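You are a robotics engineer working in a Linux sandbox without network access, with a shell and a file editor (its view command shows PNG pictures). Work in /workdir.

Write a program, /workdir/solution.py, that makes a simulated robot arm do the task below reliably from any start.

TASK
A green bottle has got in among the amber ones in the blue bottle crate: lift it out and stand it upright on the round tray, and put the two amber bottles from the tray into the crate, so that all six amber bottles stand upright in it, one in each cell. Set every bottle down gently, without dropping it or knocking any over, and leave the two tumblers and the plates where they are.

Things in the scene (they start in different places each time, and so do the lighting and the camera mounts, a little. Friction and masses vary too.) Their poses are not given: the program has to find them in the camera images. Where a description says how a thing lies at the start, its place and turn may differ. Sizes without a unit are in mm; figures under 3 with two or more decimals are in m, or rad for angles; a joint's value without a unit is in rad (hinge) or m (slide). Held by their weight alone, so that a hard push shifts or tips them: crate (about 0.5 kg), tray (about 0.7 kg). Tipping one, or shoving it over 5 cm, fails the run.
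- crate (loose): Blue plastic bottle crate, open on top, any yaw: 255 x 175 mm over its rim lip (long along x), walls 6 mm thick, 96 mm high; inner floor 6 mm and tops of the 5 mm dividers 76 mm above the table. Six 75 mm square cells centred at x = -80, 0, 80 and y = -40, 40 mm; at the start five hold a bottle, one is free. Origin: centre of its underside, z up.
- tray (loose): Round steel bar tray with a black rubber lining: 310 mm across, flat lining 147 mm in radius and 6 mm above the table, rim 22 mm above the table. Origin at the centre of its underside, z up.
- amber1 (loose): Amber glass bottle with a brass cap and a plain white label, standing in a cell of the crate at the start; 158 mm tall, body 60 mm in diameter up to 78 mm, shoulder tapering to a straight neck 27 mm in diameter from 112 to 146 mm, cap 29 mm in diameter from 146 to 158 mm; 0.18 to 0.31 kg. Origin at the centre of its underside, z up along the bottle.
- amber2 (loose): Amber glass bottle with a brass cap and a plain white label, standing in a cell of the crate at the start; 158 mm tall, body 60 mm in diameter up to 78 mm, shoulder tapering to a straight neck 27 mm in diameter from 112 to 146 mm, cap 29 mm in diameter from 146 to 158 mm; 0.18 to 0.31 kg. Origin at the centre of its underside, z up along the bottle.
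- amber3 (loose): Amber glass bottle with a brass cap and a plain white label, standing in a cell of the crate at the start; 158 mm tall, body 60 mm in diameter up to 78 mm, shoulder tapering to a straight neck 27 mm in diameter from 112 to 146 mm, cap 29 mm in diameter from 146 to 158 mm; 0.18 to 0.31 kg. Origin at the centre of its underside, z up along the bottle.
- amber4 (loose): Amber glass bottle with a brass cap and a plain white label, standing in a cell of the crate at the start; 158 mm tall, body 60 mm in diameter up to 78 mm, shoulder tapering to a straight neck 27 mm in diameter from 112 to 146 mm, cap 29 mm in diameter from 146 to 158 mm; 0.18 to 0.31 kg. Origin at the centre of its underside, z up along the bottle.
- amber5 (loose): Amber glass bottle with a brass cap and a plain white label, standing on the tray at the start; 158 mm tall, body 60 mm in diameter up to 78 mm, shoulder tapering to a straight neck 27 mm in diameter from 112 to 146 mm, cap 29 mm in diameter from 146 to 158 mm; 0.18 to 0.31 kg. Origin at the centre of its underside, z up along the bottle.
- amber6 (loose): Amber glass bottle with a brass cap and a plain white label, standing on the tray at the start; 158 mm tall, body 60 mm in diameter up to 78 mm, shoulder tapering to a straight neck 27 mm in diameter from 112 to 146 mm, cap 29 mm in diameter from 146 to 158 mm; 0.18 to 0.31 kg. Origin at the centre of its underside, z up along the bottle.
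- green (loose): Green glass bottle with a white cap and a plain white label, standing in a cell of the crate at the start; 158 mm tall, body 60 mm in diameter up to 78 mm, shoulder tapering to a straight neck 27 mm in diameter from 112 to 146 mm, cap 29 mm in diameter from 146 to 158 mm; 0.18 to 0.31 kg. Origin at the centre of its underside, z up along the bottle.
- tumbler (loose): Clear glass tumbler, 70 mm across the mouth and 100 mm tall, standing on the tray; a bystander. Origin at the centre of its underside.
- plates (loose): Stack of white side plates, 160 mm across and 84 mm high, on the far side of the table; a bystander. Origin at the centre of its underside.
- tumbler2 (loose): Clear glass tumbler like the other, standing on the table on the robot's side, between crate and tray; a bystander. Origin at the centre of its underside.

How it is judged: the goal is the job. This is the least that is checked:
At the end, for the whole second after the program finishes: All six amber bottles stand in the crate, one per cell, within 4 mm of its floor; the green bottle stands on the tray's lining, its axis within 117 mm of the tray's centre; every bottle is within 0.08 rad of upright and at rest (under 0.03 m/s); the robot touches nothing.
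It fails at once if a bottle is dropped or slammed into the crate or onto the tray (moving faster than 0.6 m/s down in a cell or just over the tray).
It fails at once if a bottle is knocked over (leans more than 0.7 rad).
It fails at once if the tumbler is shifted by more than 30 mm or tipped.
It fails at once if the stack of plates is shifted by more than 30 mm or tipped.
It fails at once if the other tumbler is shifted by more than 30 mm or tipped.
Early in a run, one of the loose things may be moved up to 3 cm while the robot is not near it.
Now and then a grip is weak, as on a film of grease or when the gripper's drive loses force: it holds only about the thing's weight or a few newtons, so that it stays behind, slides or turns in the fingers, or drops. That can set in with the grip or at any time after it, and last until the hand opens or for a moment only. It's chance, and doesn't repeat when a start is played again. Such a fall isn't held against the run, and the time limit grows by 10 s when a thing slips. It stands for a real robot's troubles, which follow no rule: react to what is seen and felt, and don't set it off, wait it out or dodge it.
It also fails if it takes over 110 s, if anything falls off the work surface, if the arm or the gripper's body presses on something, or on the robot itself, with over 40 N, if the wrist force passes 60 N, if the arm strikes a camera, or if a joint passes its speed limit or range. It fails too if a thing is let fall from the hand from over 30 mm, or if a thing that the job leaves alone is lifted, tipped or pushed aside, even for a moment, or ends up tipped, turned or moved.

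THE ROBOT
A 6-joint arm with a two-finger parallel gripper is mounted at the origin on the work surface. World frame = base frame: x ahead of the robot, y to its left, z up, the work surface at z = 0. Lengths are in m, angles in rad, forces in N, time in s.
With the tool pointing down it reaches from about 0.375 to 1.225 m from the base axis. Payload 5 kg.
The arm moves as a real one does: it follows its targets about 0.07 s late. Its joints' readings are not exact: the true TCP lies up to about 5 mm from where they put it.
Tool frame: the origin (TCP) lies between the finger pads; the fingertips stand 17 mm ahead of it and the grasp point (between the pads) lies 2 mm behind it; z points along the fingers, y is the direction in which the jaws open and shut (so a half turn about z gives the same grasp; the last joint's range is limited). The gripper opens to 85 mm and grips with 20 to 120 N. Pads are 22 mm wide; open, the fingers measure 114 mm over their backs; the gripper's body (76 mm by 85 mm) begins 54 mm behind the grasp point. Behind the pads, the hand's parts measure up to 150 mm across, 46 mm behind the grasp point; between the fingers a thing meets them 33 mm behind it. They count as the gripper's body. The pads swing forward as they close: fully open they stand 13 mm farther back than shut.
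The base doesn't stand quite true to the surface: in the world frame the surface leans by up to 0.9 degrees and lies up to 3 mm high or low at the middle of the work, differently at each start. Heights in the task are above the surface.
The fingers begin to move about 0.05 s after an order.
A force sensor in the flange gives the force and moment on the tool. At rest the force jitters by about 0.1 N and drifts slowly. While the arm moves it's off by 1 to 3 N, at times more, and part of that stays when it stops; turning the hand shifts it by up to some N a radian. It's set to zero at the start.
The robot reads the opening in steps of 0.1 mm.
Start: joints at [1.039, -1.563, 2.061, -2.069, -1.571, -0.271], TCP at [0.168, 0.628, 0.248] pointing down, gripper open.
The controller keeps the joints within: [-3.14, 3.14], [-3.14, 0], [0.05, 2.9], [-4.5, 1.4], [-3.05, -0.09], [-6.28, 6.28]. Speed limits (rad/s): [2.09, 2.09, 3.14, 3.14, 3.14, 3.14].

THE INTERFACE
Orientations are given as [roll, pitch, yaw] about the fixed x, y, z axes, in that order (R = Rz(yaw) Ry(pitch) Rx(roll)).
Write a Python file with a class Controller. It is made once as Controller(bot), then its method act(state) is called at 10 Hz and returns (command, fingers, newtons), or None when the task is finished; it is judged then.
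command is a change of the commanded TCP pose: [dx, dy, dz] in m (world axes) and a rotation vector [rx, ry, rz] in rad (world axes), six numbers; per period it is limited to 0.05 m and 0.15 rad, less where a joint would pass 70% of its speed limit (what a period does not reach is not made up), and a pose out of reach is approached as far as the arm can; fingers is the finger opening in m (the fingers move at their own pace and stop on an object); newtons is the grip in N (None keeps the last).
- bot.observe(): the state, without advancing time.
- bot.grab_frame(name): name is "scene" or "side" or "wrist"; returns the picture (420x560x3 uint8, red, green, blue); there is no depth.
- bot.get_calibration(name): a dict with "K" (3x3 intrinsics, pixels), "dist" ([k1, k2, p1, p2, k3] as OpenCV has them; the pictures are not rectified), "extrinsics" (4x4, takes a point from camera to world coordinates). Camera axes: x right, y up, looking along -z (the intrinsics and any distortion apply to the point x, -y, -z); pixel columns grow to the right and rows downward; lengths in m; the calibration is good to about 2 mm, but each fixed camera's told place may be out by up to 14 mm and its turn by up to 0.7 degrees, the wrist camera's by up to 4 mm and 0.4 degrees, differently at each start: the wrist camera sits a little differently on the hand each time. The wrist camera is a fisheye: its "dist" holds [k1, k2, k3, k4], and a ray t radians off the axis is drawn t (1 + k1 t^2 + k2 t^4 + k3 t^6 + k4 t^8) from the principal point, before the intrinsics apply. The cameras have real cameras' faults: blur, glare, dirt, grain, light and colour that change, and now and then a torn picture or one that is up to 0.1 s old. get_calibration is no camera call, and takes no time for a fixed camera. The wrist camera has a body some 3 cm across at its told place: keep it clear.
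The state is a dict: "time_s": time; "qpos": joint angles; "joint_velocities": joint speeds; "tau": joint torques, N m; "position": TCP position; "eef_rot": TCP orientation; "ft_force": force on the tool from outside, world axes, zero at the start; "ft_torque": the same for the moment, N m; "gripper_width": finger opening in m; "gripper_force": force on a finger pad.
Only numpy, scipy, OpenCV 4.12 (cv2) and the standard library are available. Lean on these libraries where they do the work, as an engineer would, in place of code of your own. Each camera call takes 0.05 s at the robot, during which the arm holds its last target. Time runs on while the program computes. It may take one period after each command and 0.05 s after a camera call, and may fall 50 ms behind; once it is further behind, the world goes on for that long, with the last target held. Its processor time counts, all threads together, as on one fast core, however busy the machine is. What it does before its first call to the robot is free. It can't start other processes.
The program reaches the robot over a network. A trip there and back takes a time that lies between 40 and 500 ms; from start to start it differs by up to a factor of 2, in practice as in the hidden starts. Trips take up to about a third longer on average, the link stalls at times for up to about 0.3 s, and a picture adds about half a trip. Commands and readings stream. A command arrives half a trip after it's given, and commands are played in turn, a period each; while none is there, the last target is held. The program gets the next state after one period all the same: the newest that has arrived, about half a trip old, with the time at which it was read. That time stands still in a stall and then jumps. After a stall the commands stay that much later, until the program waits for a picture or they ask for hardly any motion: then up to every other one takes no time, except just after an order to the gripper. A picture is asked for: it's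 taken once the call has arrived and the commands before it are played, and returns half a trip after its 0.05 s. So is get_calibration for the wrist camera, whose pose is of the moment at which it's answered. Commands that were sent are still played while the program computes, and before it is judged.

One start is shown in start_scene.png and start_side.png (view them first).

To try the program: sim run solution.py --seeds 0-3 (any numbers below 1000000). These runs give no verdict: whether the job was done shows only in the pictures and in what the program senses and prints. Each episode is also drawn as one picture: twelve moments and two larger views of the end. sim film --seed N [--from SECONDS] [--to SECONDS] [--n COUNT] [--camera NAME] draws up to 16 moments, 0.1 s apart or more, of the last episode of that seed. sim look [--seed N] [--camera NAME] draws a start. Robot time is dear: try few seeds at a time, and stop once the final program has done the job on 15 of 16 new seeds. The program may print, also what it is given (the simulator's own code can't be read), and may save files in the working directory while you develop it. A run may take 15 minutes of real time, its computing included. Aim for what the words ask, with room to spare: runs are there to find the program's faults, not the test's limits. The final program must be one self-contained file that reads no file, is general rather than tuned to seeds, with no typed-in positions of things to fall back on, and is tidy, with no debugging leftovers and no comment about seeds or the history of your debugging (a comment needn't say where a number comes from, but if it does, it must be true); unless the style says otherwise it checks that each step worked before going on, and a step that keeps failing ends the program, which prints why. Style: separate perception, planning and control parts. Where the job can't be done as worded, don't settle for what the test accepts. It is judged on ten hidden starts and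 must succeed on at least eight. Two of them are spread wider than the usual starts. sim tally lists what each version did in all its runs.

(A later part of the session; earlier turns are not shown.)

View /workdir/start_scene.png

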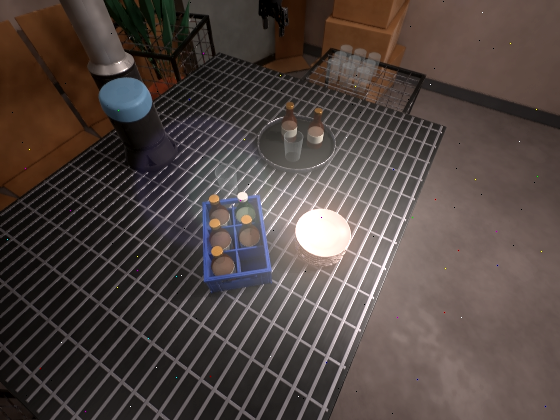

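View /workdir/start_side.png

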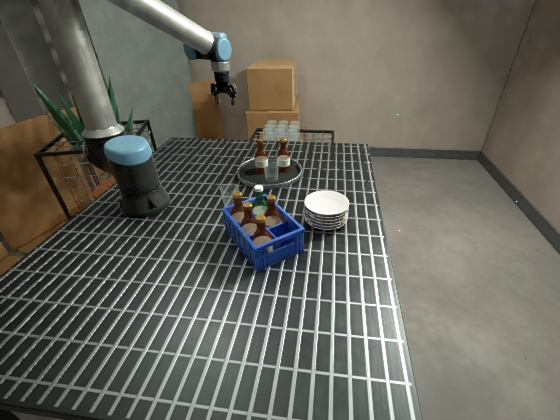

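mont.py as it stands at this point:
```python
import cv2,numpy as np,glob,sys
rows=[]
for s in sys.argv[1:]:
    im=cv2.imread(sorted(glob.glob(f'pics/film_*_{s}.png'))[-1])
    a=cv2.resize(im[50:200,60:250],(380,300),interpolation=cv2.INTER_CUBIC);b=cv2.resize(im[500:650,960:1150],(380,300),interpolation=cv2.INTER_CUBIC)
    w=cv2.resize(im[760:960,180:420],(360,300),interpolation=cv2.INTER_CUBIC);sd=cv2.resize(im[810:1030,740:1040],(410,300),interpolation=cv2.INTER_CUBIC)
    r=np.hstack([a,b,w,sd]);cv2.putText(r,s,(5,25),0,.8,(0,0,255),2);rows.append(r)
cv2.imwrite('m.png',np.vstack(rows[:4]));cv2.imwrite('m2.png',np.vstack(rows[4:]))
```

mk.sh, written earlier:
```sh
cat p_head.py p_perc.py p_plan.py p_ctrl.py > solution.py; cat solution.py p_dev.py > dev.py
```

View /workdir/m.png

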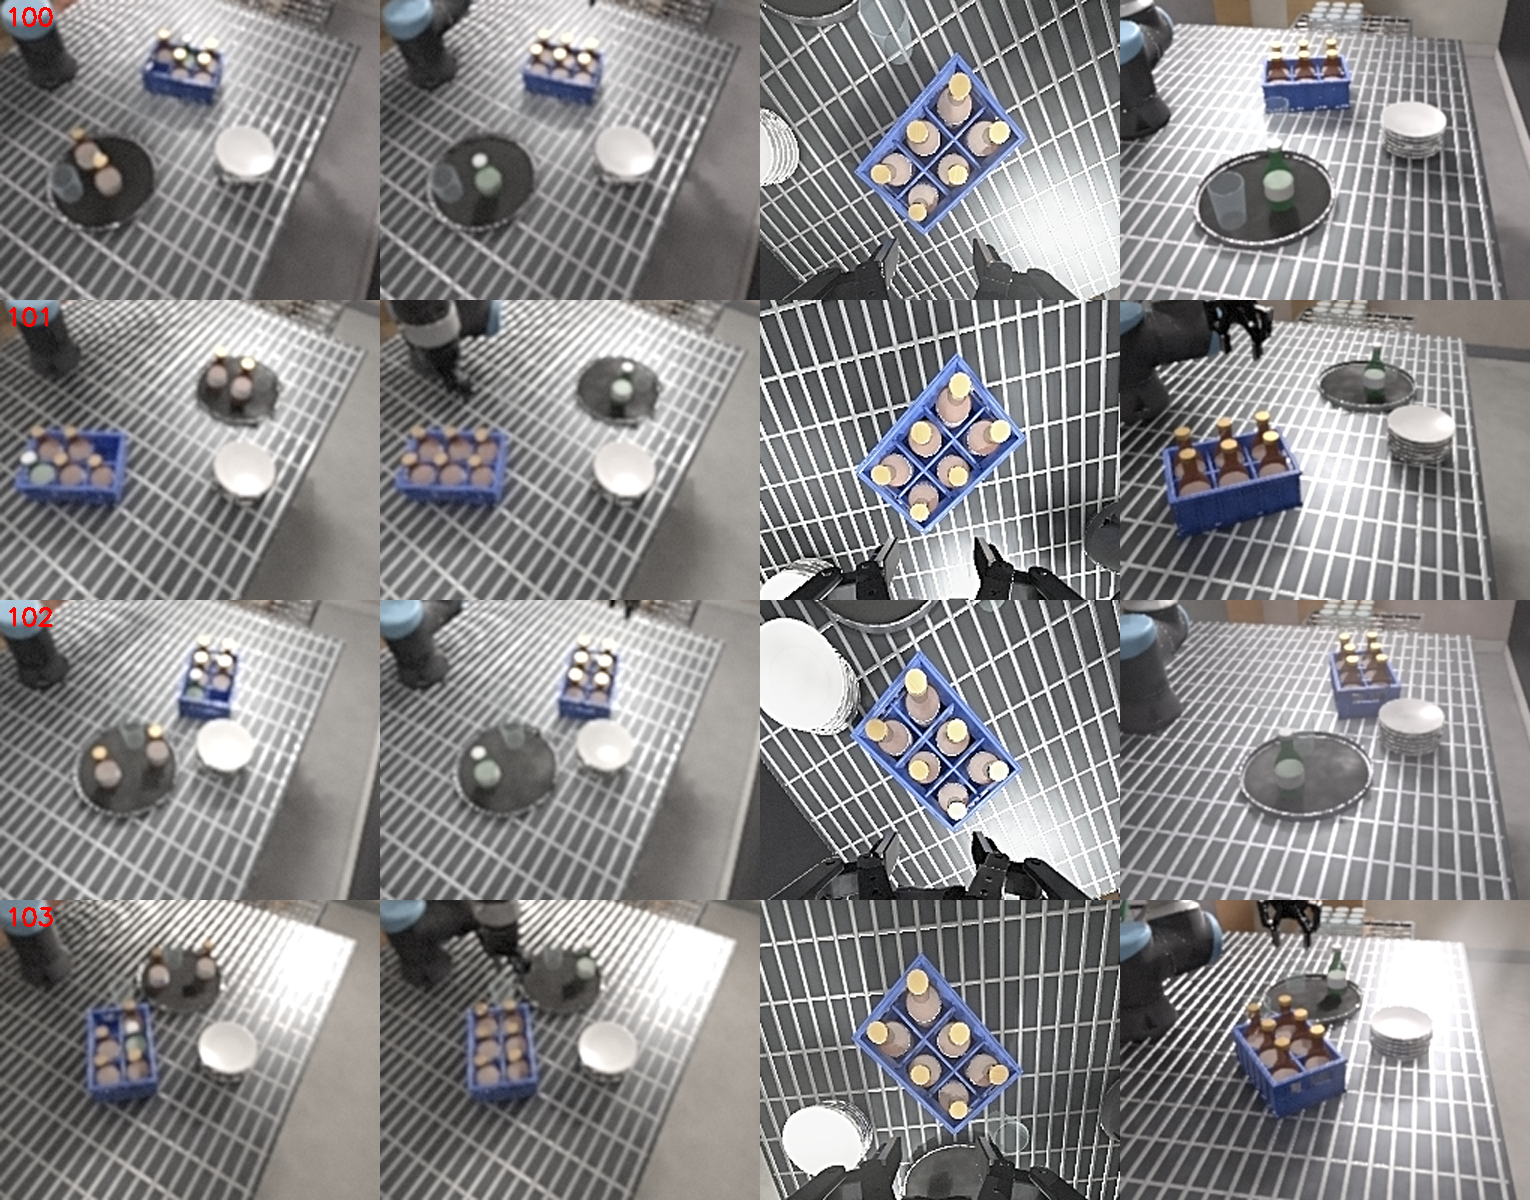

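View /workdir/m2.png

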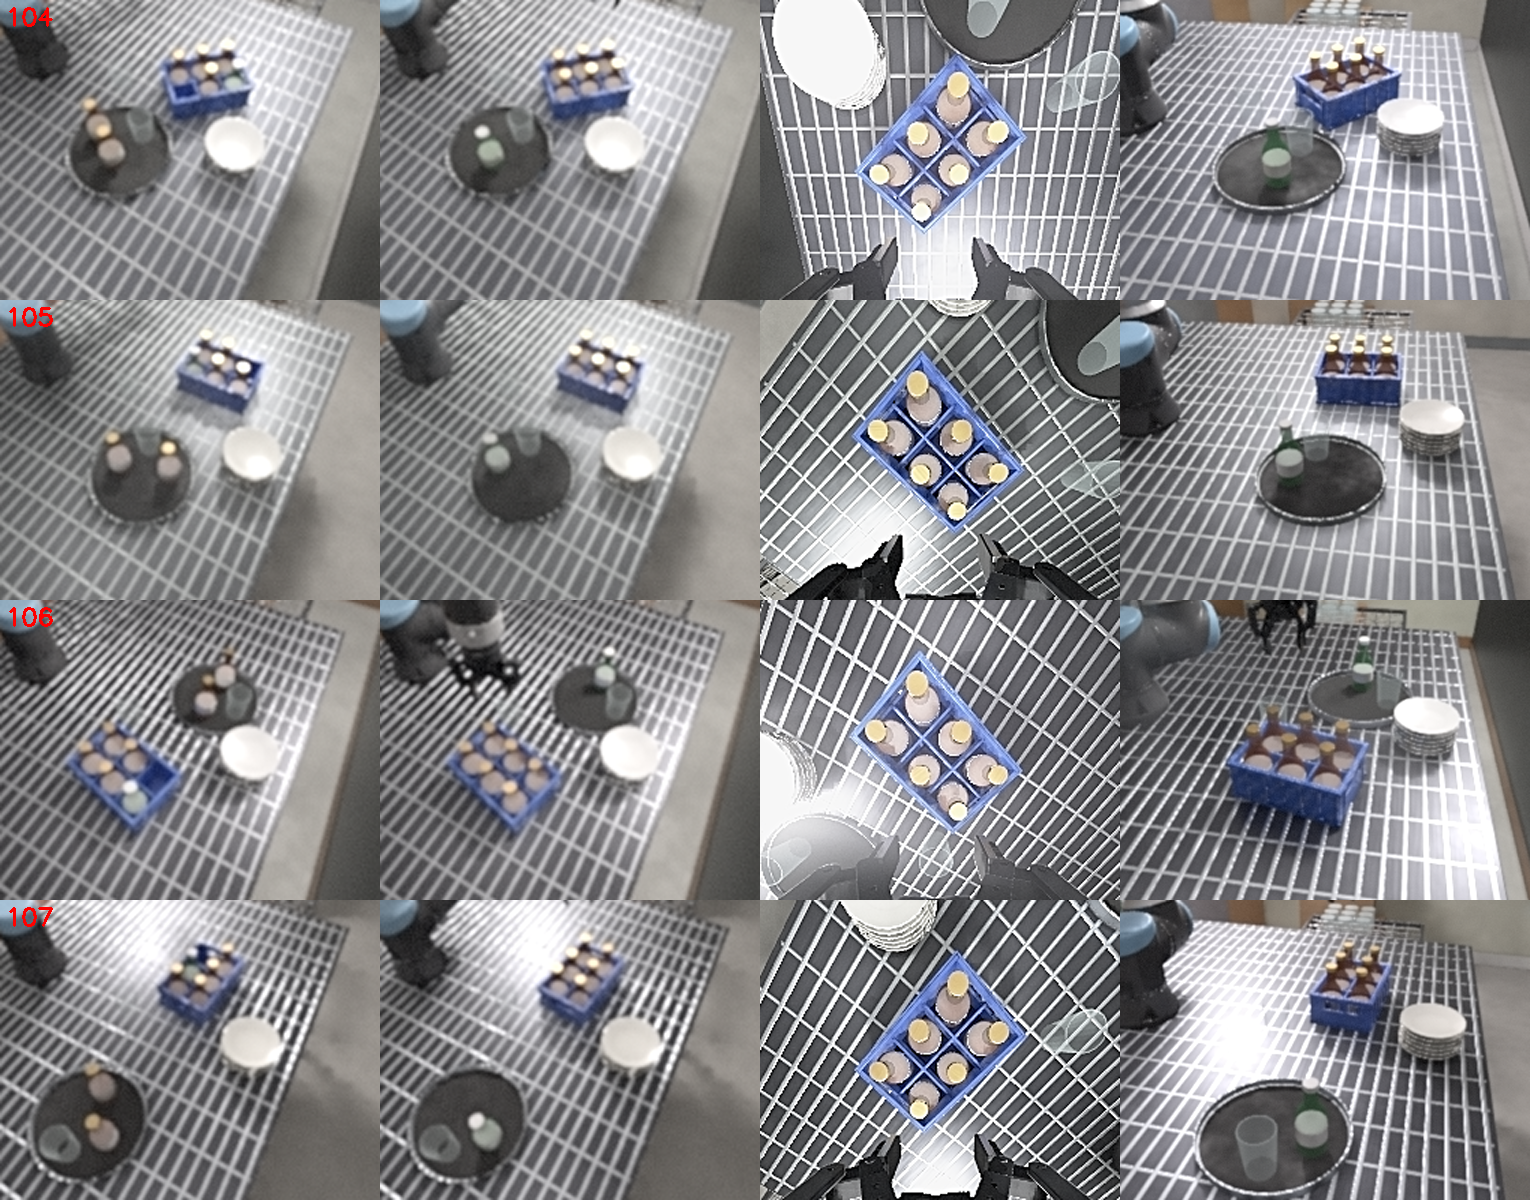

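```bash
cd /workdir; sed -n '1,/^# Control/p' solution.py; awk 'length>120' solution.py | wc -l; wc -l solution.py
```

```bash
cd /workdir; sim run solution.py --seeds 108-111 | grep -v drawn; sim run solution.py --seeds 112-115 | grep -v drawn
```

```text
"""Swap the green bottle in the crate for the two amber bottles on the tray.

The file has three parts:
  perception - finds crate, tray, bottles and tumbler by fitting their known outlines to the pictures
  planning   - chooses the next move, the hand's poses and the place on the tray
  control    - moves the arm, grips and sets down by feel, and checks every step
Lengths are in m, angles in rad, forces in N. Poses are 4x4 matrices.
"""
from contextlib import suppress
from dataclasses import dataclass
from functools import cached_property
from itertools import product

import cv2
import numpy as np
from scipy.optimize import least_squares
from scipy.spatial.transform import Rotation

cv2.setNumThreads(1)

# Things
FLOOR = 0.006                       # crate floor and tray lining above the table
BOTTLE_HEIGHT, BODY_RADIUS, BODY_TOP = 0.158, 0.030, 0.078
NECK_RADIUS, NECK_BOTTOM = 0.0135, 0.112
CAP_RADIUS, CAP_BOTTOM = 0.0145, 0.146
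LABEL_BOTTOM, LABEL_TOP = 0.029, 0.066      # from above, the label shows through the shoulder as a disc
CRATE_HALF, CRATE_RIM, RIM_WIDTH, DIVIDER_TOP = np.array([0.1275, 0.0875]), 0.096, 0.010, 0.076
CELLS = np.array([[x, y, FLOOR] for x in (-0.08, 0.0, 0.08) for y in (-0.04, 0.04)])
TRAY_RADIUS, TRAY_RIM = 0.152, 0.022
TUMBLER_RADIUS, TUMBLER_HEIGHT = 0.035, 0.100
AMBER, GREEN, EMPTY = "amber", "green", "empty"


class StepFailed(Exception):
    """A step did not work; the message says why."""


def make_pose(position=(0, 0, 0), rotation=np.eye(3)):
    pose = np.eye(4)
    pose[:3, :3], pose[:3, 3] = rotation, position
    return pose


def rot(vector):
    return cv2.Rodrigues(np.asarray(vector, float))[0]


def nudged(pose, step):
    """The pose shifted by step[:3] and turned by step[3:], both in its own axes."""
    return pose @ make_pose(step[:3], rot(step[3:]))


def transform(pose, points):
    return np.asarray(points) @ pose[:3, :3].T + pose[:3, 3]


def unit(vectors):
    return vectors / (np.linalg.norm(vectors, axis=-1, keepdims=True) + 1e-12)


def spokes(count):
    angles = np.arange(count) * 2 * np.pi / count
    return np.c_[np.cos(angles), np.sin(angles), np.zeros(count)]


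def circle(radius, height, count=24):
    return spokes(count) * radius + [0, 0, height]


def gap(a, b):
    """Horizontal distance between points."""
    return np.linalg.norm((np.asarray(a) - b)[..., :2], axis=-1)


# ======================================================================================
# Perception
# ======================================================================================

OPENCV_AXES = np.diag([1.0, -1.0, -1.0, 1.0])
# Mixes of red, green and blue
BLUENESS, GREENNESS, BRIGHTNESS = (-0.7, -0.3, 1.0), (-1.0, 0.75, 0.25), (0.33, 0.33, 0.34)
MIN_MATCH = 0.25                    # outline score below which a bottle is not taken to be there
MIN_SUPPORT = 0.55                  # share of the crate's outline that must lie on edges


def white_balanced(image):
    """The picture as floats, with its prevailing colour (the table's) made grey."""
    image = image.astype(np.float32)
    pixels = image[40:300:4, 100:460:4].reshape(-1, 3)
    usable = pixels[(pixels.max(1) < 245) & (pixels.min(1) > 12)]
    if len(usable) > 100:
        gains = np.median(usable.mean(1, keepdims=True) / usable, axis=0)
        image = np.minimum(image * gains, 255 * gains.min())    # burnt-out white stays white
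    return cv2.GaussianBlur(image, (0, 0), 0.6)


def gradient_products(image):
    gx, gy = (np.atleast_3d(cv2.Sobel(image, cv2.CV_32F, *order)) for order in ((1, 0), (0, 1)))
    return (gx * gx).sum(2), (gy * gy).sum(2), (gx * gy).sum(2)


class View:
    """A picture with the camera that took it."""

    def sample(self, points, image=None):
        pixels = self.project(points).astype(np.float32)
        return cv2.remap(self.image if image is None else image, pixels, None, cv2.INTER_LINEAR)

    def project(self, points, camera=None):
        camera = self.camera if camera is None else camera
        local = (points.reshape(-1, 3) - camera[:3, 3]) @ camera[:3, :3]
        rays = local[:, :2] / np.maximum(local[:, 2:], 1e-3)
        return self.to_pixels(rays).reshape(points.shape[:-1] + (2,))


class FixedView(View):
    def __init__(self, image, calibration):
        self.K, self.camera = calibration["K"], calibration["extrinsics"] @ OPENCV_AXES
        self.image = white_balanced(cv2.undistort(image, self.K, calibration["dist"]))

    def to_pixels(self, rays):
        return rays @ self.K[:2, :2].T + self.K[:2, 2]


class WristCamera:
    """The fisheye's lens and its pose on the hand."""

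    def __init__(self, calibration, tool):
        self.K, self.dist = calibration["K"], np.asarray(calibration["dist"], float)[:4]
        self.mount = np.linalg.inv(tool) @ calibration["extrinsics"] @ OPENCV_AXES


class WristView(View):
    def __init__(self, image, lens, tool, opening):
        self.image, self.lens, self.tool, self.opening = white_balanced(image), lens, tool, opening

    @property
    def camera(self):
        return self.tool @ self.lens.mount

    def to_pixels(self, rays):
        return cv2.fisheye.distortPoints(rays[None], self.lens.K, self.lens.dist)[0]

    @cached_property
    def edge_field(self):
        """Per pixel, the edge's strength (0 to 1) times the cosine and sine of twice its direction."""
        xx, yy, xy = gradient_products(self.image)
        norm = cv2.dilate(xx + yy, np.ones((3, 3))) + np.percentile(xx + yy, 40) + 100
        return cv2.GaussianBlur(np.dstack([xx - yy, 2 * xy]) / np.float32(norm[..., None]), (0, 0), 0.7)

    def clear_mask(self, bottles=()):
        """1 where neither the hand nor one of the given bottles (poses) is in the way, else 0."""
        solids = [transform(self.tool, part) for part in hand_solids(self.opening)]
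        solids += [transform(pose, part) for pose in bottles for part in BOTTLE_SOLIDS]
        mask = np.ones(self.image.shape[:2], np.uint8)
        for solid in solids:
            cv2.fillConvexPoly(mask, cv2.convexHull(np.int32(self.project(solid).round())), 0)
        return cv2.erode(mask, np.ones((5, 5), np.uint8), borderValue=0).astype(np.float32)


def hand_solids(opening):
    """Corner points of convex solids that enclose the hand, in the tool frame."""
    def solid(half_depth, outline):
        return np.array([[x, y, z] for x in (-half_depth, half_depth) for y, z in outline])

    pad, tip = opening / 2, 0.018 - 0.013 * (opening / 0.085) ** 2
    parts = [solid(0.021, [(y, z) for y in (-0.07, 0.07) for z in (-0.075, -0.11)])]
    for s in (-1, 1):
        parts.append(solid(0.012, [(s * pad, tip), (s * (pad + 0.009), tip),
                                   (s * pad, tip - 0.04), (s * (pad + 0.016), tip - 0.04)]))
        parts.append(solid(0.020, [(s * (pad + 0.001), tip - 0.042), (s * (pad + 0.034), tip - 0.04),
                                   (s * 0.008, -0.085), (s * 0.078, -0.085)]))
    return parts


BOTTLE_SOLIDS = [
    np.vstack([circle(BODY_RADIUS, 0), circle(BODY_RADIUS, BODY_TOP), circle(NECK_RADIUS, NECK_BOTTOM)]),
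    np.vstack([circle(CAP_RADIUS, NECK_BOTTOM), circle(CAP_RADIUS, BOTTLE_HEIGHT)]),
]
# A bottle's circles as they show from above: radius, height, how far round from the camera's side
# they can be seen (as a cosine), and the number of points on the full circle
BOTTLE_ARCS = [
    (0.0141, BOTTLE_HEIGHT, -1.1, 64), (0.0141, CAP_BOTTOM, 0.5, 40), (NECK_RADIUS, NECK_BOTTOM + 0.001, 0.5, 40),
    (BODY_RADIUS, BODY_TOP, 0.75, 40), (0.0295, LABEL_TOP, -0.4, 48), (BODY_RADIUS, LABEL_BOTTOM, 0.75, 48),
    (BODY_RADIUS, 0.004, 0.8, 32),
]


# ---- Fitting outlines ----------------------------------------------------------------

@dataclass
class Contour:
    """Points along an edge of a thing, in the thing's frame."""
    points: np.ndarray
    tangents: np.ndarray            # run anticlockwise round the bright side, seen from the camera
    mix: tuple                      # the colour mix in which to look for it
    is_bar: bool = False            # a thin bright line rather than a step


def line_contour(start, end, mix, is_bar=False):
    count = int(np.linalg.norm(np.subtract(end, start)) / 0.006)
    points = np.linspace(start, end, count + 2)[1:-1]
    return Contour(points, np.tile(unit(np.subtract(end, start)), (count, 1)), mix, is_bar)


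def crate_contours(eye, reach):
    """The dividers and, once the search is too narrow to mix them up, the rim's two edges."""
    dividers = [((-0.11, 0), (0.11, 0)), ((-0.04, -0.07), (-0.04, 0.07)), ((0.04, -0.07), (0.04, 0.07))]
    contours = [line_contour((*start, DIVIDER_TOP), (*end, DIVIDER_TOP), BRIGHTNESS, True)
                for start, end in dividers]
    if reach <= 3:
        signs = np.array([[1, -1], [1, 1], [-1, 1], [-1, -1], [1, -1]])
        outer, inner = (np.c_[signs * (CRATE_HALF - inset), np.full(5, CRATE_RIM)] for inset in (0, RIM_WIDTH))
        for side in range(4):
            contours.append(line_contour(inner[side + 1], inner[side], BRIGHTNESS))
            if np.cross(outer[side + 1] - outer[side], eye - outer[side])[2] > 0:   # seen against the table
                contours.append(line_contour(outer[side], outer[side + 1], BLUENESS))
    return contours


def tray_contours(eye, reach):
    rim = circle(TRAY_RADIUS, TRAY_RIM, 120)
    return [Contour(rim, unit(np.cross([0, 0, 1], rim)), BRIGHTNESS, True)]


def find_edges(view, mask, pose, contour, reach):
    """Search across a contour for its edge, up to `reach` pixels to either side.

    Returns the contour points whose edge was found, the edge pixels, the search directions,
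    and the search directions of all points in clear view.
    """
    world = transform(pose, contour.points)
    pixels = view.project(world)
    along = unit(view.project(transform(pose, contour.points + 1e-3 * contour.tangents)) - pixels)
    outward = np.c_[-along[:, 1], along[:, 0]]
    offsets = np.arange(-reach - 3, reach + 3.1, 0.5)
    strips = (pixels[:, None] + offsets[:, None] * outward[:, None]).astype(np.float32)
    profile = sum(cv2.remap(view.image, strips + np.float32(k * along[:, None]), None, cv2.INTER_LINEAR)
                  for k in (-1, 0, 1)) @ np.float32(contour.mix) / 3
    if contour.is_bar:
        response = profile[:, 5:-5] - (profile[:, :-10] + profile[:, 10:]) / 2
    else:
        response = profile[:, 3:-7] - profile[:, 7:-3]
    offsets = offsets[5:-5]
    rows = np.arange(len(pixels))
    peak = np.argmax(response * np.exp(-0.5 * (offsets / reach) ** 2), axis=1).clip(1, len(offsets) - 2)
    before, top, after = (response[rows, peak + k] for k in (-1, 0, 1))
    shift = offsets[peak] + 0.25 * ((after - before) / np.maximum(2 * top - before - after, 1e-3)).clip(-2, 2)
    visible = view.sample(world[None], mask)[0] > 0.9
    found = visible & (top > 4) & (np.abs(shift) < reach)
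    return contour.points[found], (pixels + shift[:, None] * outward)[found], outward[found], outward[visible]


def fit(views, masks, contours, model, sigmas, reaches):
    """Fit a thing's outline to the edges in the views, searching ever closer (`reaches`, in pixels).

    model(x) gives the thing's pose and the camera's mount; x is expected within `sigmas` of zero.
    contours(eye, reach) gives the outline for a camera at `eye` in the thing's frame.
    Returns x and the support: the share of the visible outline that lies on an edge, in the view
    and the direction in which that share is least.
    """
    sigmas = np.asarray(sigmas, float)

    def misses(scaled, matches):
        pose, mount = model(scaled * sigmas)
        return [np.sum((view.project(transform(pose, points), view.tool @ mount) - pixels) * outward, axis=1)
                for view, (points, pixels, outward, _) in zip(views, matches)]

    def residuals(scaled, matches):
        return np.concatenate(misses(scaled, matches) + [0.5 * scaled])

    scaled = np.zeros(len(sigmas))
    for reach in reaches:
        pose, mount = model(scaled * sigmas)
        matches = []
        for view, mask in zip(views, masks):
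            as_seen = view.camera @ np.linalg.inv(view.tool @ mount) @ pose
            eye = transform(np.linalg.inv(as_seen), view.camera[:3, 3])
            found = [find_edges(view, mask, as_seen, contour, reach) for contour in contours(eye, reach)]
            matches.append([np.concatenate(arrays) for arrays in zip(*found)])
        if any(len(points) == 0 for points, *_ in matches):
            return scaled * sigmas, 0.0
        scaled = least_squares(residuals, scaled, args=(matches,), loss="soft_l1", f_scale=0.2 * reach,
                               ftol=1e-3, max_nfev=12).x
    ways = spokes(16)[:8, :2].T
    support = [np.sum((outward[np.abs(miss) < 1.2] @ ways) ** 2, axis=0)
               / np.maximum(np.sum((visible @ ways) ** 2, axis=0), 8)
               for miss, (_, _, outward, visible) in zip(misses(scaled, matches), matches)]
    return scaled * sigmas, np.min(support)


def fit_pose(view, mask, contours, guess, sigmas, reaches=(5, 3, 2)):
    """Fit a thing's pose in one view; a sigma of zero holds that freedom. Returns pose and support."""
    sigmas = np.asarray(sigmas, float)
    free = np.eye(6)[:, sigmas > 0]
    x, support = fit([view], [mask], contours, lambda x: (nudged(guess, free @ x), view.lens.mount),
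                     sigmas[sigmas > 0], reaches)
    return nudged(guess, free @ x), support


# ---- Searching plan views ------------------------------------------------------------

def plan_grid(frame, half_size, step, height):
    """A square grid of world points at `height` above the origin of `frame`."""
    axis = np.arange(-round(half_size / step), round(half_size / step) + 1) * step
    x, y = np.meshgrid(axis, axis)
    return transform(frame, np.dstack([x, y, np.full_like(x, height)]))


def peak_of(score, grid):
    best = np.unravel_index(np.argmax(score), score.shape)
    return grid[best], score[best]


def ring_score(plan, radius, width=1.0):
    """For every centre, how well the edges of a plan view follow a circle of `radius` cells (up to 1)."""
    xx, yy, xy = gradient_products(plan)
    norm = xx + yy + np.median(xx + yy) + 1e-6
    size = int(radius + 3 * width)
    y, x = np.mgrid[-size:size + 1, -size:size + 1]
    distance = np.hypot(x, y) + 1e-6
    ring = np.exp(-0.5 * ((distance - radius) / width) ** 2)
    ring /= ring.sum() * distance ** 2
    return (cv2.filter2D((xx - yy) / norm, -1, ring * (x * x - y * y), borderType=cv2.BORDER_CONSTANT)
            + cv2.filter2D(2 * xy / norm, -1, ring * 2 * x * y, borderType=cv2.BORDER_CONSTANT))


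def tint(colours, mix):
    """How strongly colours lean towards a mix, whatever their brightness."""
    return colours @ np.float32(mix) / (colours.max(-1) + 20)


def crate_blue(colours, level):
    """0 to 1, passing a half where the blue tint reaches `level`."""
    return np.clip(tint(colours, BLUENESS) / level - 0.5, 0, 1)


def locate_roughly(views):
    """Places of crate and tray from the fixed cameras, searched for over the arm's whole reach."""
< truncated lines 340-371 >
...best_score:
            best_score, best = score, make_pose(centre - CRATE_RIM * guess[:3, 2], guess[:3, :3] @ rot([0, 0, turn]))
    if best is None:
        raise StepFailed("the crate is not in the picture")
    return best


# ---- Bottles -------------------------------------------------------------------------

LABEL_DISC = np.vstack([circle(radius, LABEL_TOP) for radius in (0.008, 0.014, 0.020)])
SHOULDER_TO_CAP = np.vstack([circle(0.025, BODY_TOP), circle(0.018, 0.095), circle(0.01, 0.125), circle(0.008, 0.155)])


def colours_at(view, mask, pose, points):
    points = transform(pose, points)[None]
    return view.sample(points)[view.sample(points, mask) > 0.9]


def greenness(view, pose):
    """From -1 (amber) to 1 (green). Light changes it much, so compare it only within one picture."""
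    colours = colours_at(view, view.clear_mask(), pose, np.vstack([LABEL_DISC, SHOULDER_TO_CAP]))
    colours = colours[tint(colours, BLUENESS) < 0.05]
    return np.sum(np.clip(tint(colours, GREENNESS) / 0.08, -1, 1)) / max(len(colours), 1)


def outline_scores(view, mask, poses):
    """How well the circles of a bottle's cap and label lie on edges (up to 1), for several close poses."""
    middle = poses[len(poses) // 2]
    eye = transform(np.linalg.inv(middle), view.camera[:3, 3]) * [1, 1, 0]
    points = np.vstack([circle(radius, height, count)[spokes(count) @ unit(eye) >= least]
                        for radius, height, least, count in BOTTLE_ARCS if least < 0 or gap(eye, 0) > 1.5 * radius])
    tangents = np.cross([0, 0, 0.001], unit(points * [1, 1, 0]))
    along = view.project(transform(middle, points + tangents)) - view.project(transform(middle, points))
    twice = 2 * np.arctan2(along[:, 1], along[:, 0])
    pixels = view.project(np.einsum("nij,mj->nmi", poses[:, :3, :3], points) + poses[:, None, :3, 3])
    field, seen = (cv2.remap(image, np.float32(pixels), None, cv2.INTER_LINEAR) for image in (view.edge_field, mask))
    agreement = -(field[..., 0] * np.cos(twice) + field[..., 1] * np.sin(twice))
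    return (agreement * seen).sum(1) / np.maximum(seen.sum(1), 0.7 * len(points))


def match_upright(view, mask, guess, reach):
    """The pose of a standing bottle within `reach` of the guess, and its outline score."""
    pose = guess
    for half, step in ((reach, 0.001), (0.001, 0.00025)):
        poses = np.array([make_pose(p, pose[:3, :3]) for p in plan_grid(pose, half, step, 0).reshape(-1, 3)])
        scores = outline_scores(view, mask, poses)
        pose = poses[np.argmax(scores)]
    return pose, scores.max()


def best_in_hand(view, pose, ahead=(0,), sideways=(0,), slide=(0,), swing=(0,)):
    """Of the held bottle's poses that these changes give, the one that matches best, and its score."""
    pivot = make_pose(transform(pose, [0, 0, (CAP_BOTTOM + BOTTLE_HEIGHT) / 2]))
    changes = [make_pose(shift, rot([0, angle, 0])) for *shift, angle in product(ahead, sideways, slide, swing)]
    poses = pivot @ np.array(changes) @ np.linalg.inv(pivot) @ pose
    scores = outline_scores(view, np.ones(view.image.shape[:2], np.float32), view.tool @ poses)
    return poses[np.argmax(scores)], scores.max()


def centred_in_hand(view, pose):
    """The held bottle's pose in the tool frame, shifted along the jaws' line to where the camera sees it."""
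    seen, score = best_in_hand(view, pose, sideways=np.arange(-10, 11) * 0.0005)
    return seen if score > MIN_MATCH else pose


def slipped_in_hand(view, last, rise):
    """The held bottle's new pose if it has clearly slid (up by at most `rise`) or swung; else None."""
    near = np.array([-0.001, 0, 0.001])
    _, unmoved_score = best_in_hand(view, last, 2 * near, near, near, 8 * near)
    pose, _ = best_in_hand(view, last, slide=np.arange(-rise, 0.032, 0.0015), swing=np.arange(-25, 26) * 0.012)
    pose, score = best_in_hand(view, pose, near, near, near, 6 * near)
    return pose if score > max(unmoved_score + 0.05, MIN_MATCH) else None


def upright_bottles(view, centre, half_size, held=(), least_score=0.8):
    """Poses of the bottles that stand on the floor round the point `centre`, clearest first.

    A bottle shows as a cap's circle right over a body's circle.
    """
    frame = make_pose(centre)
    step, mask = 0.0015, view.clear_mask(held)
    score = 0
    for height, radius, weight in ((BOTTLE_HEIGHT, CAP_RADIUS, 0.55), (LABEL_TOP, BODY_RADIUS, 0.45)):
        grid = plan_grid(frame, half_size + 0.03, step, height)
        score = score + weight * cv2.dilate(ring_score(view.sample(grid), radius / step), np.ones((2, 2)))
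    grid = plan_grid(frame, half_size + 0.03, step, 0)
    score[gap(grid, centre) > half_size] = 0
    bottles = []
    for _ in range(12):
        position, value = peak_of(score, grid)
        if value < 0.3:
            break
        score[gap(grid, position) < 0.05] = 0
        pose, match = match_upright(view, mask, make_pose(position), 0.004)
        if value + match > least_score:
            bottles.append(pose)
    return bottles


# ---- Crate and tray ------------------------------------------------------------------

def cell_pose(crate, cell):
    return crate @ make_pose(CELLS[cell])


def filled_cells(view, crate, held=()):
    """The cells in which the crate's blue floor does not show."""
    mask = view.clear_mask(held)
    discs = [colours_at(view, mask, cell_pose(crate, cell), LABEL_DISC) for cell in range(len(CELLS))]
    return [cell for cell, disc in enumerate(discs) if len(disc) < 15 or np.median(tint(disc, BLUENESS)) < 0.08]


def crate_mask(view, crate, held=()):
    return view.clear_mask([cell_pose(crate, cell) for cell in filled_cells(view, crate, held)] + list(held))


def refine_crate(view, guess, spread, held=()):
    """The crate's pose from its edges, within about `spread` of the guess, and the fit's support."""
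    return fit_pose(view, crate_mask(view, guess, held), crate_contours, guess,
                    [spread, spread, spread / 2, 0, 0, 5 * spread], (7, 4, 3, 2) if spread > 0.002 else (3, 2))


def find_crate(view, guess, turns, held=()):
    crate, support = refine_crate(view, search_crate(view, guess, turns, held), 0.005, held)
    if support < MIN_SUPPORT:
        raise StepFailed("the crate's edges are not clear")
    return crate


def first_contents(view, crate):
    """What each cell holds at the start, when one is free and one of the five bottles is green."""
    filled = filled_cells(view, crate)
    if len(filled) != len(CELLS) - 1:
        raise StepFailed(f"{len(filled)} cells of the crate seem to be filled")
    (second, _), (first, green) = sorted((greenness(view, cell_pose(crate, cell)), cell) for cell in filled)[-2:]
    if first - second < 0.1:
        raise StepFailed("the green bottle cannot be told from the amber ones")
    return [GREEN if cell == green else AMBER if cell in filled else EMPTY for cell in range(len(CELLS))]


def calibrate(views, crate):
    """Correct the wrist camera's mount from views of the crate taken with the hand nearly half a turn apart.

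    Returns the crate's pose, with the table's true height under it.
    """
    lens = views[0].lens

    def model(x):
        return nudged(crate, [*x[:3], 0, 0, x[3]]), nudged(lens.mount, [x[4], x[5], 0, x[6], x[7], 0])

    x, support = fit(views, [crate_mask(view, crate) for view in views], crate_contours, model,
                     [0.01, 0.01, 0.005, 0.03, 0.003, 0.003, 0.002, 0.002], (8, 5, 3, 2))
    if support < MIN_SUPPORT or np.hypot(x[4], x[5]) > 0.008:
        raise StepFailed("the views of the crate do not agree")
    crate, lens.mount = model(x)
    return crate


def find_tray(view, guess, held=()):
    step = 0.003
    grid = plan_grid(guess, 0.27, step, TRAY_RIM)
    centre, _ = peak_of(ring_score(np.log(view.sample(grid).mean(2) + 15), TRAY_RADIUS / step, 1.2), grid)
    pose = make_pose(centre - TRAY_RIM * guess[:3, 2], guess[:3, :3])
    pose, support = fit_pose(view, view.clear_mask(held), tray_contours, pose, [0.005, 0.005, 0.004, 0, 0, 0])
    if support < 0.4:
        raise StepFailed("the tray is not in the picture")
    return pose


def find_tumbler(view, tray, bottles):
    """The place of the tumbler on the tray, by the circle of its mouth; None if it does not show."""
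    step = 0.0015
    grid = plan_grid(tray, 0.18, step, FLOOR + TUMBLER_HEIGHT)
    score = ring_score(np.log(view.sample(grid).mean(2) + 15), TUMBLER_RADIUS / step)
    score *= gap(grid, transform(tray, [0, 0, FLOOR + TUMBLER_HEIGHT])) < TRAY_RADIUS - 0.025
    for bottle in bottles:
        score *= gap(grid, bottle[:3, 3]) > BODY_RADIUS + TUMBLER_RADIUS - 0.005
    place, value = peak_of(score, grid)
    return place - TUMBLER_HEIGHT * tray[:3, 2] if value > 0.42 else None


# ======================================================================================
# Planning
# ======================================================================================

PERIOD = 0.1                        # s between commands
GRIP_HEIGHT = 0.139                 # of the TCP above the bottle's underside: the pads cover cap and neck
HOVER = 0.050                       # above the grip, with the fingertips clear of the caps
CARRY_CLEARANCE = 0.038             # between a carried bottle and the caps below it
LOOK_HEIGHT = 0.310                 # of the TCP above the table
MIN_REACH = 0.385                   # from the base axis
TRAY_SPOT_RADIUS = 0.090            # the green bottle goes no farther from the tray's centre


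@dataclass
class Bottle:
    colour: str
    position: np.ndarray            # of its underside's centre


@dataclass
class World:
    """What is known about the things on the table."""
    crate: np.ndarray
    tray: np.ndarray
    contents: list = ()             # AMBER, GREEN or EMPTY for each cell
    on_tray: list = ()              # Bottles
    tumbler: np.ndarray = None
    vacated: np.ndarray = None      # where on the tray a bottle was last taken from, in the tray's frame


def hand_pose(position, yaw):
    return make_pose(position, rot([0, 0, yaw]) @ np.diag([1.0, -1.0, -1.0]))


def yaw_of(pose):
    return np.arctan2(pose[1, 0], pose[0, 0])


def working_yaw(crate, near):
    """The hand's yaw nearest `near` that opens the jaws along the cells' diagonal, where there is most room."""
    return near + (yaw_of(crate) - near) % (np.pi / 2) - np.pi / 4


def look_pose(thing, yaw, height, back, aside):
    """A hand pose that has the thing under the wrist camera, ahead of the fingers."""
    position = thing[:3, 3] + [0, 0, height] - rot([0, 0, yaw]) @ [back, aside, 0]
    position[:2] *= max(1.0, MIN_REACH / gap(position, 0))
    return hand_pose(position, yaw)


def grip_pose(bottle, yaw, above=0.0):
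    return hand_pose(bottle.position + [0, 0, GRIP_HEIGHT + above], yaw)


def holding_pose(in_hand, base, yaw):
    """The hand pose in which the held bottle stands upright with its underside's centre at `base`."""
    level = hand_pose((0, 0, 0), yaw)[:3, :3]
    rotation = rot(np.cross(level @ in_hand[:3, 2], [0, 0, 1])) @ level
    return make_pose(base - rotation @ in_hand[:3, 3], rotation)


def carry_height(world):
    """Height of a carried bottle's underside."""
    return max(world.crate[2, 3], world.tray[2, 3]) + FLOOR + BOTTLE_HEIGHT + CARRY_CLEARANCE


def due_on_tray(world, carried=None):
    """The colours of the bottles that are neither in the crate nor in the hand, any green one last."""
    elsewhere = [*world.contents, carried]
    return [AMBER] * (len(CELLS) - elsewhere.count(AMBER)) + [GREEN] * (1 - elsewhere.count(GREEN))


def next_bottle(world):
    """The bottle to move next, or None when the job is done.

    An amber bottle goes first whenever a cell is free, which also makes room for the green one.
    A green bottle that has ended up too near the tray's rim is moved again.
    """
    centre = world.tray[:3, 3]
    ambers = [b for b in world.on_tray if b.colour == AMBER]
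    if EMPTY in world.contents and ambers:
        return min(ambers, key=lambda b: gap(b.position, centre))
    if GREEN in world.contents:
        return Bottle(GREEN, cell_pose(world.crate, world.contents.index(GREEN))[:3, 3])
    return next((b for b in world.on_tray if gap(b.position, centre) > TRAY_SPOT_RADIUS + 0.02), None)


def cell_at(world, position):
    """The cell that a position lies in, or None."""
    gaps = gap(transform(world.crate, CELLS), position)
    return int(np.argmin(gaps)) if gaps.min() < 0.03 else None


def remove_bottle(world, bottle):
    """Note that the bottle has been lifted from its place."""
    cell = cell_at(world, bottle.position)
    if cell is not None:
        world.contents[cell] = EMPTY
    if any(gap(b.position, bottle.position) < 0.04 for b in world.on_tray):
        world.vacated = transform(np.linalg.inv(world.tray), bottle.position)
    world.on_tray = [b for b in world.on_tray if gap(b.position, bottle.position) >= 0.04]


def tray_spot(world):
    """A place on the lining with room round it, as near as can be to the one a bottle has just left."""
    spots = plan_grid(world.tray, TRAY_SPOT_RADIUS, 0.003, FLOOR).reshape(-1, 3)
    spots = spots[gap(spots, world.tray[:3, 3]) <= TRAY_SPOT_RADIUS]
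    others = [(b.position, BODY_RADIUS) for b in world.on_tray]
    if world.tumbler is not None:
        others.append((world.tumbler, TUMBLER_RADIUS))
    room = np.min([gap(spots, place) - radius - BODY_RADIUS for place, radius in others]
                  + [np.full(len(spots), 0.04)], axis=0)
    detour = gap(spots, transform(world.tray, world.vacated))
    best = np.argmax((3 if world.tumbler is not None else 0) * room - detour)
    if room[best] < 0.01:
        raise StepFailed("there is no room on the tray")
    return spots[best]


def smooth_path(start, goal, speed, acceleration, turn_rate=1.4):
    """Poses a period apart that start and stop softly and swing round the base rather than past it."""
    first, last = (np.array([gap(p, 0), np.arctan2(p[1], p[0]), p[2]]) for p in (start[:3, 3], goal[:3, 3]))
    turn = Rotation.from_matrix(goal[:3, :3] @ start[:3, :3].T).as_rotvec()
    distance = np.linalg.norm((last - first) * [1, max(first[0], last[0]), 1])
    angle = max(np.linalg.norm(turn), 1.2 * abs(last[1] - first[1]))
    duration = max(np.pi / 2 * distance / speed, np.pi * np.sqrt(distance / acceleration / 2),
                   np.pi / 2 * angle / turn_rate, np.sqrt(angle))
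    count = max(int(np.ceil(duration / PERIOD)), 1)
    poses = []
    for share in (1 - np.cos(np.pi * np.arange(1, count + 1) / count)) / 2:
        radius, bearing, height = first + share * (last - first)
        poses.append(make_pose((radius * np.cos(bearing), radius * np.sin(bearing), height),
                               rot(share * turn) @ start[:3, :3]))
    return poses


# ======================================================================================
# Control
0
1044 solution.py
```

```text
seed 108: ran (69.73 s, 1.57 s of it while the program computed)
  peaks (forces smoothed over 0.04 s; joint_speed as a share of its limit): {'wrist_N': 20.39, 'joint_speed': 0.5}
  printed:
     30.9 s  amber bottle moved
     48.0 s  green bottle moved
     68.3 s  amber bottle moved
     68.3 s  done: six amber bottles stand in the crate and the green one on the tray
seed 109: ran (65.12 s, 1.32 s of it while the program computed)
  peaks (forces smoothed over 0.04 s; joint_speed as a share of its limit): {'wrist_N': 17.15, 'joint_speed': 0.48}
  printed:
     29.7 s  amber bottle moved
     46.2 s  green bottle moved
     63.7 s  amber bottle moved
     63.7 s  done: six amber bottles stand in the crate and the green one on the tray
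seed 110: ran (62.03 s, 1.72 s of it while the program computed)
  peaks (forces smoothed over 0.04 s; joint_speed as a share of its limit): {'wrist_N': 16.31, 'joint_speed': 0.49}
  printed:
     28.1 s  amber bottle moved
     43.1 s  green bottle moved
     60.6 s  amber bottle moved
     60.6 s  done: six amber bottles stand in the crate and the green one on the tray
seed 111: ran (63.46 s, 1.63 s of it while the program computed)
  peaks (forces smoothed over 0.04 s; joint_speed as a share of its limit): {'wrist_N': 15.04, 'joint_speed': 0.48}
  printed:
     27.6 s  amber bottle moved
     43.5 s  green bottle moved
     62.0 s  amber bottle moved
     62.0 s  done: six amber bottles stand in the crate and the green one on the tray
4 run
seed 112: ran (66.79 s, 1.75 s of it while the program computed)
  peaks (forces smoothed over 0.04 s; joint_speed as a share of its limit): {'wrist_N': 22.01, 'joint_speed': 0.49}
  printed:
     30.0 s  amber bottle moved
     46.8 s  green bottle moved
     65.3 s  amber bottle moved
     65.3 s  done: six amber bottles stand in the crate and the green one on the tray
seed 113: ran (64.54 s, 1.88 s of it while the program computed)
  peaks (forces smoothed over 0.04 s; joint_speed as a share of its limit): {'wrist_N': 17.44, 'joint_speed': 0.49}
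  printed:
     15.4 s  the bottle has moved 3 mm in the hand
     27.7 s  amber bottle moved
     43.7 s  green bottle moved
     58.1 s  the bottle has moved 3 mm in the hand
     63.1 s  amber bottle moved
     63.1 s  done: six amber bottles stand in the crate and the green one on the tray
seed 114: ran (73.86 s, 1.72 s of it while the program computed)
  peaks (forces smoothed over 0.04 s; joint_speed as a share of its limit): {'wrist_N': 17.84, 'joint_speed': 0.47}
  printed:
     15.6 s  the bottle has moved 16 mm in the hand
     16.7 s  the grip was weak; trying again
     34.1 s  amber bottle moved
     38.1 s  the bottle has moved 15 mm in the hand
     39.2 s  the grip was weak; trying again
     44.4 s  the bottle has moved 4 mm in the hand
     55.1 s  green bottle moved
     72.4 s  amber bottle moved
     72.4 s  done: six amber bottles stand in the crate and the green one on the tray
seed 115: ran (81.02 s, 1.85 s of it while the program computed)
  peaks (forces smoothed over 0.04 s; joint_speed as a share of its limit): {'wrist_N': 19.81, 'joint_speed': 0.49}
  printed:
     31.8 s  amber bottle moved
     36.4 s  the bottle has moved 13 mm in the hand
     40.9 s  the bottle has moved 12 mm in the hand
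     42.1 s  the grip was weak; trying again
     59.5 s  green bottle moved
     79.5 s  amber bottle moved
     79.5 s  done: six amber bottles stand in the crate and the green one on the tray
4 run
```

```bash
cd /workdir; python3 mont.py 108 109 110 111 112 113 114 115; sim tally | tail -8; grep -nE "DBG|COL\b|pickle|open\(\"|seed" solution.py; mkdir -p dev && mv p_*.py t*.py probe*.py inj*.py dev.py lib.py lg.py show.py v.py coarse.py mont.py mk.sh held.pkl data dev/; ls
```

View /workdir/m.png

View /workdir/m2.png

```text
version 4, dev.py: 5 runs, on seeds 0,2-3,5,7; peak wrist force 22 N, highest fall 0 mm, largest shift of a thing to be left alone 0 mm
version 5, dev.py: 4 runs, on seeds 0,8-10; peak wrist force 36 N, highest fall 3 mm, largest shift of a thing to be left alone 270 mm
version 6, inj.py: 1 runs, on seeds 11; peak wrist force 3 N, highest fall 86 mm, largest shift of a thing to be left alone 0 mm
version 7, inj2.py: 1 runs, on seeds 12; peak wrist force 5 N, highest fall 149 mm, largest shift of a thing to be left alone 1 mm
version 8, inj3.py: 1 runs, on seeds 13; peak wrist force 5 N, highest fall 143 mm, largest shift of a thing to be left alone 0 mm
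version 9, dev.py: 6 runs, on seeds 0,14-18; peak wrist force 23 N, highest fall 0 mm, largest shift of a thing to be left alone 0 mm
version 10, inj.py: 1 runs, on seeds 19; peak wrist force 21 N, highest fall 51 mm, largest shift of a thing to be left alone 0 mm
version 11, solution.py as it stands: 16 runs, on seeds 100-115; peak wrist force 24 N, highest fall 0 mm, largest shift of a thing to be left alone 0 mm
dev
m.png
m2.png
m3.png
pics
solution.py
start_scene.png
start_side.png
```

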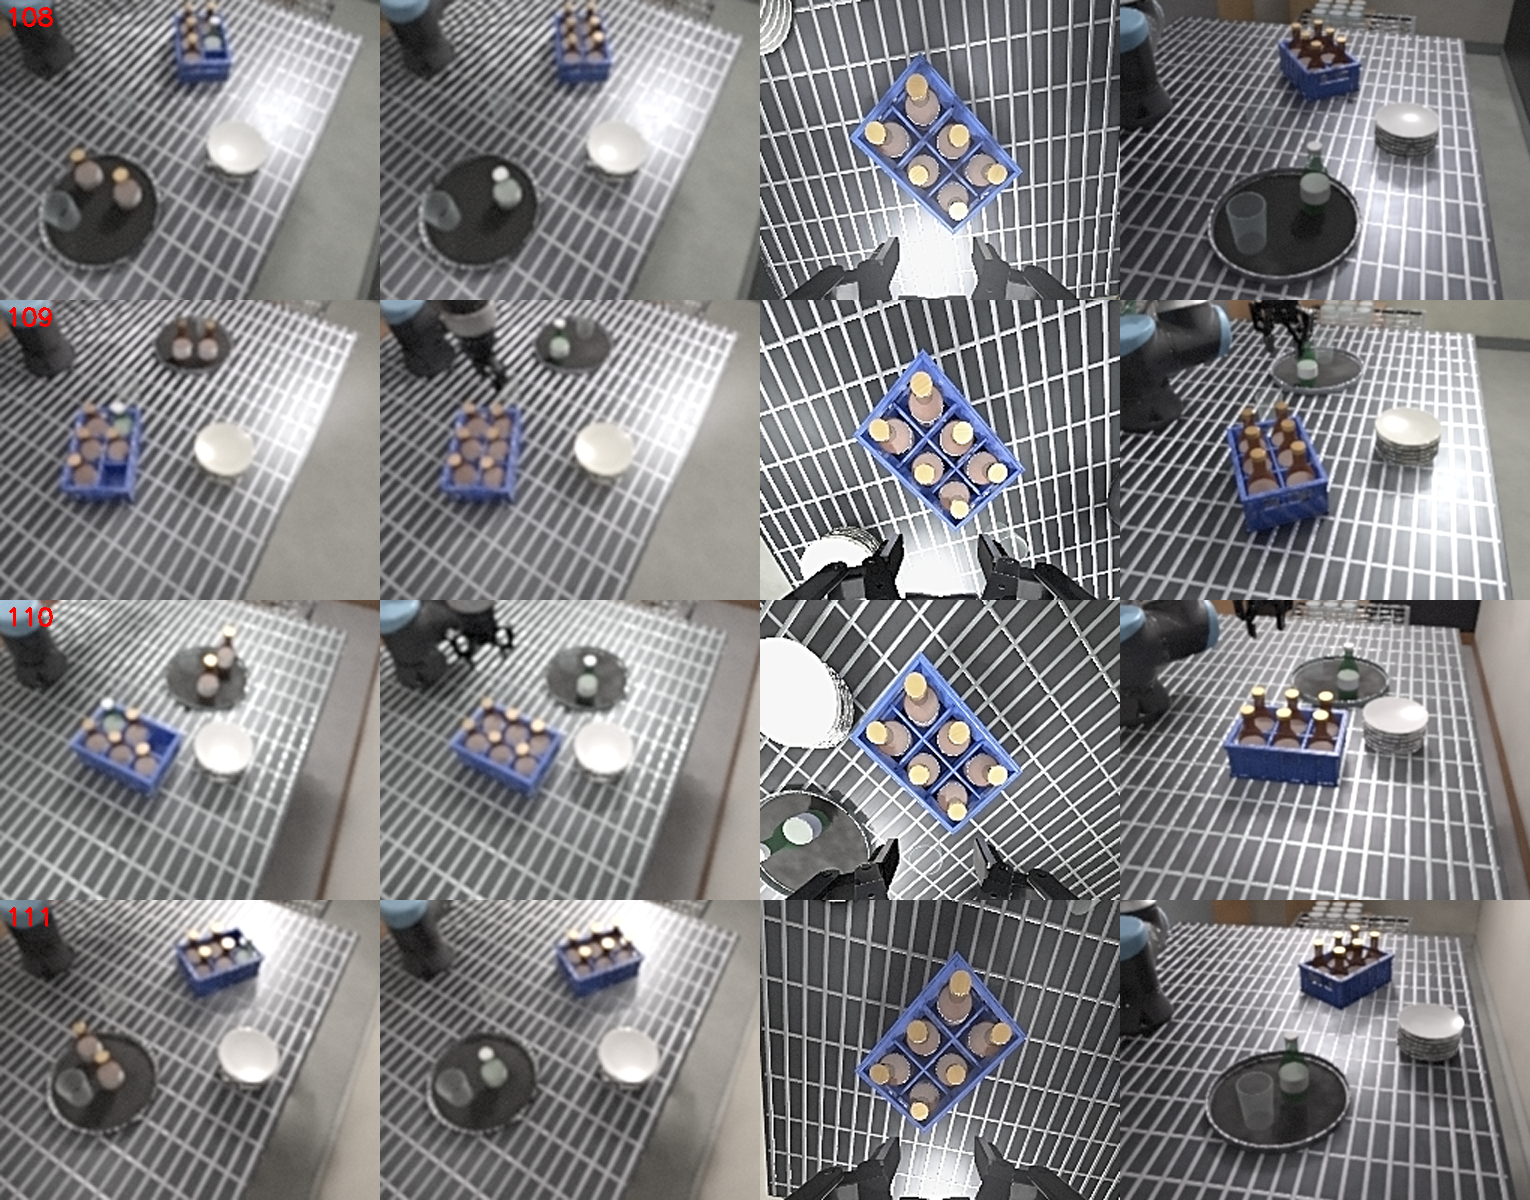

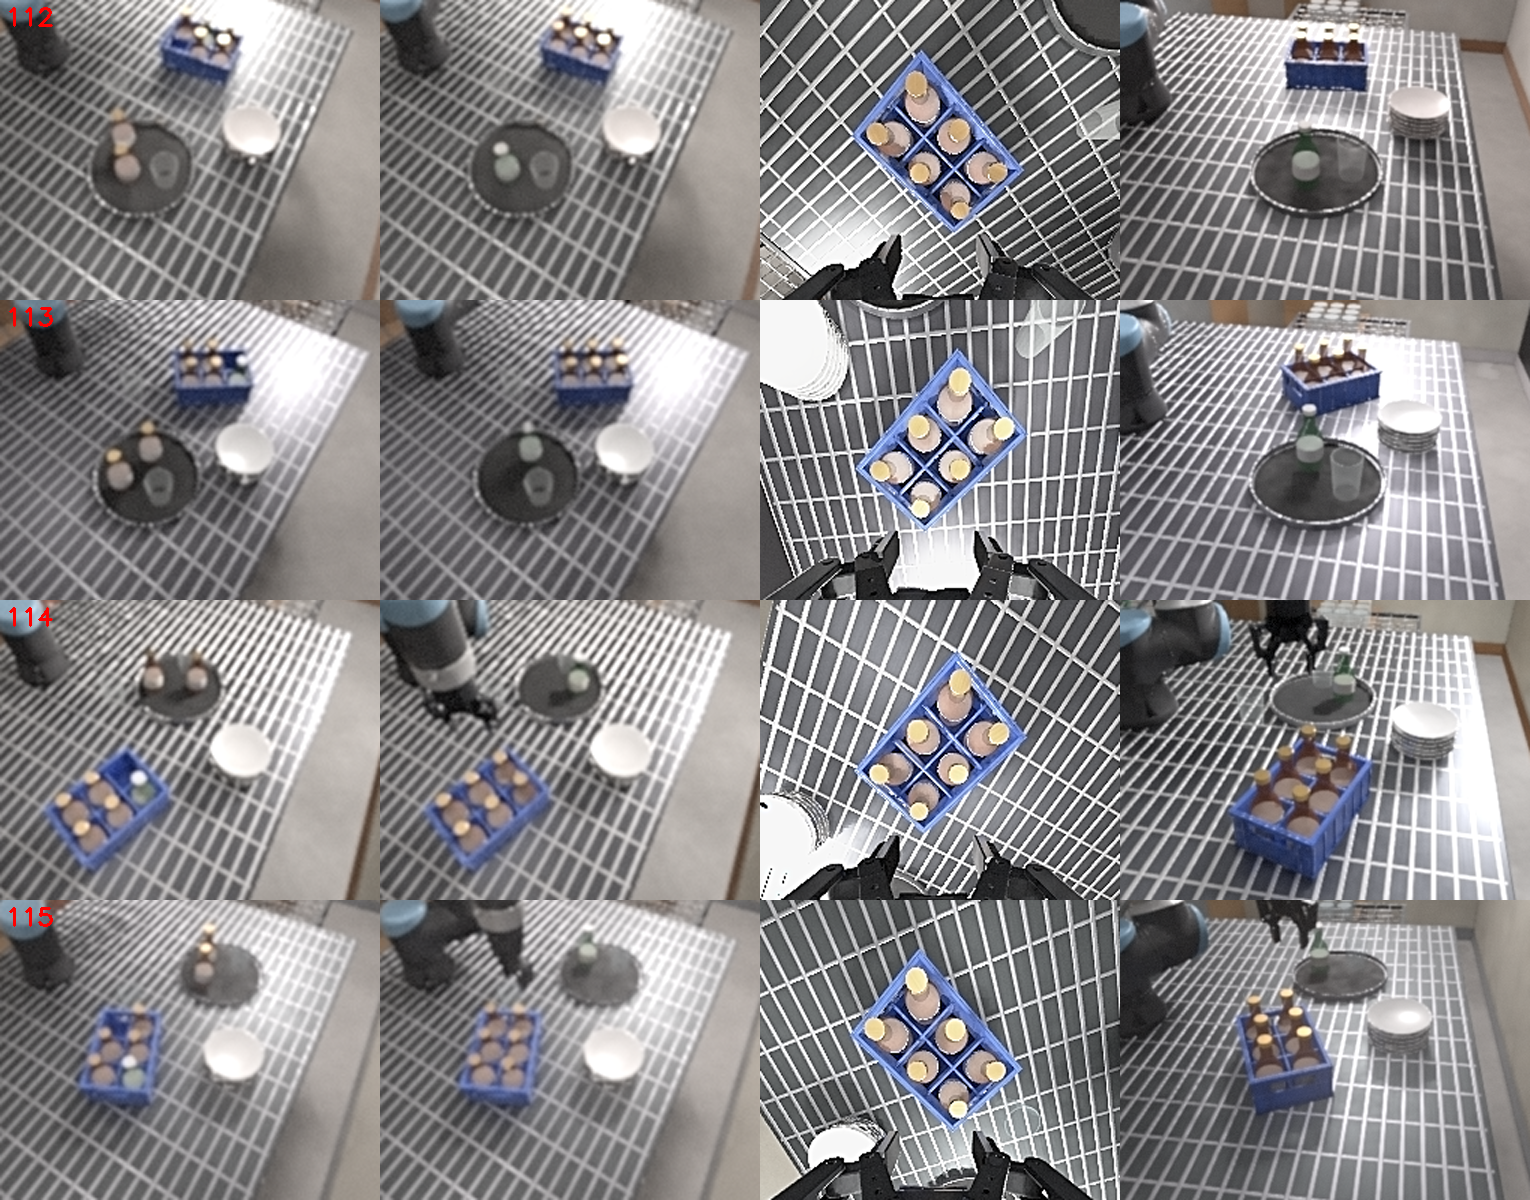

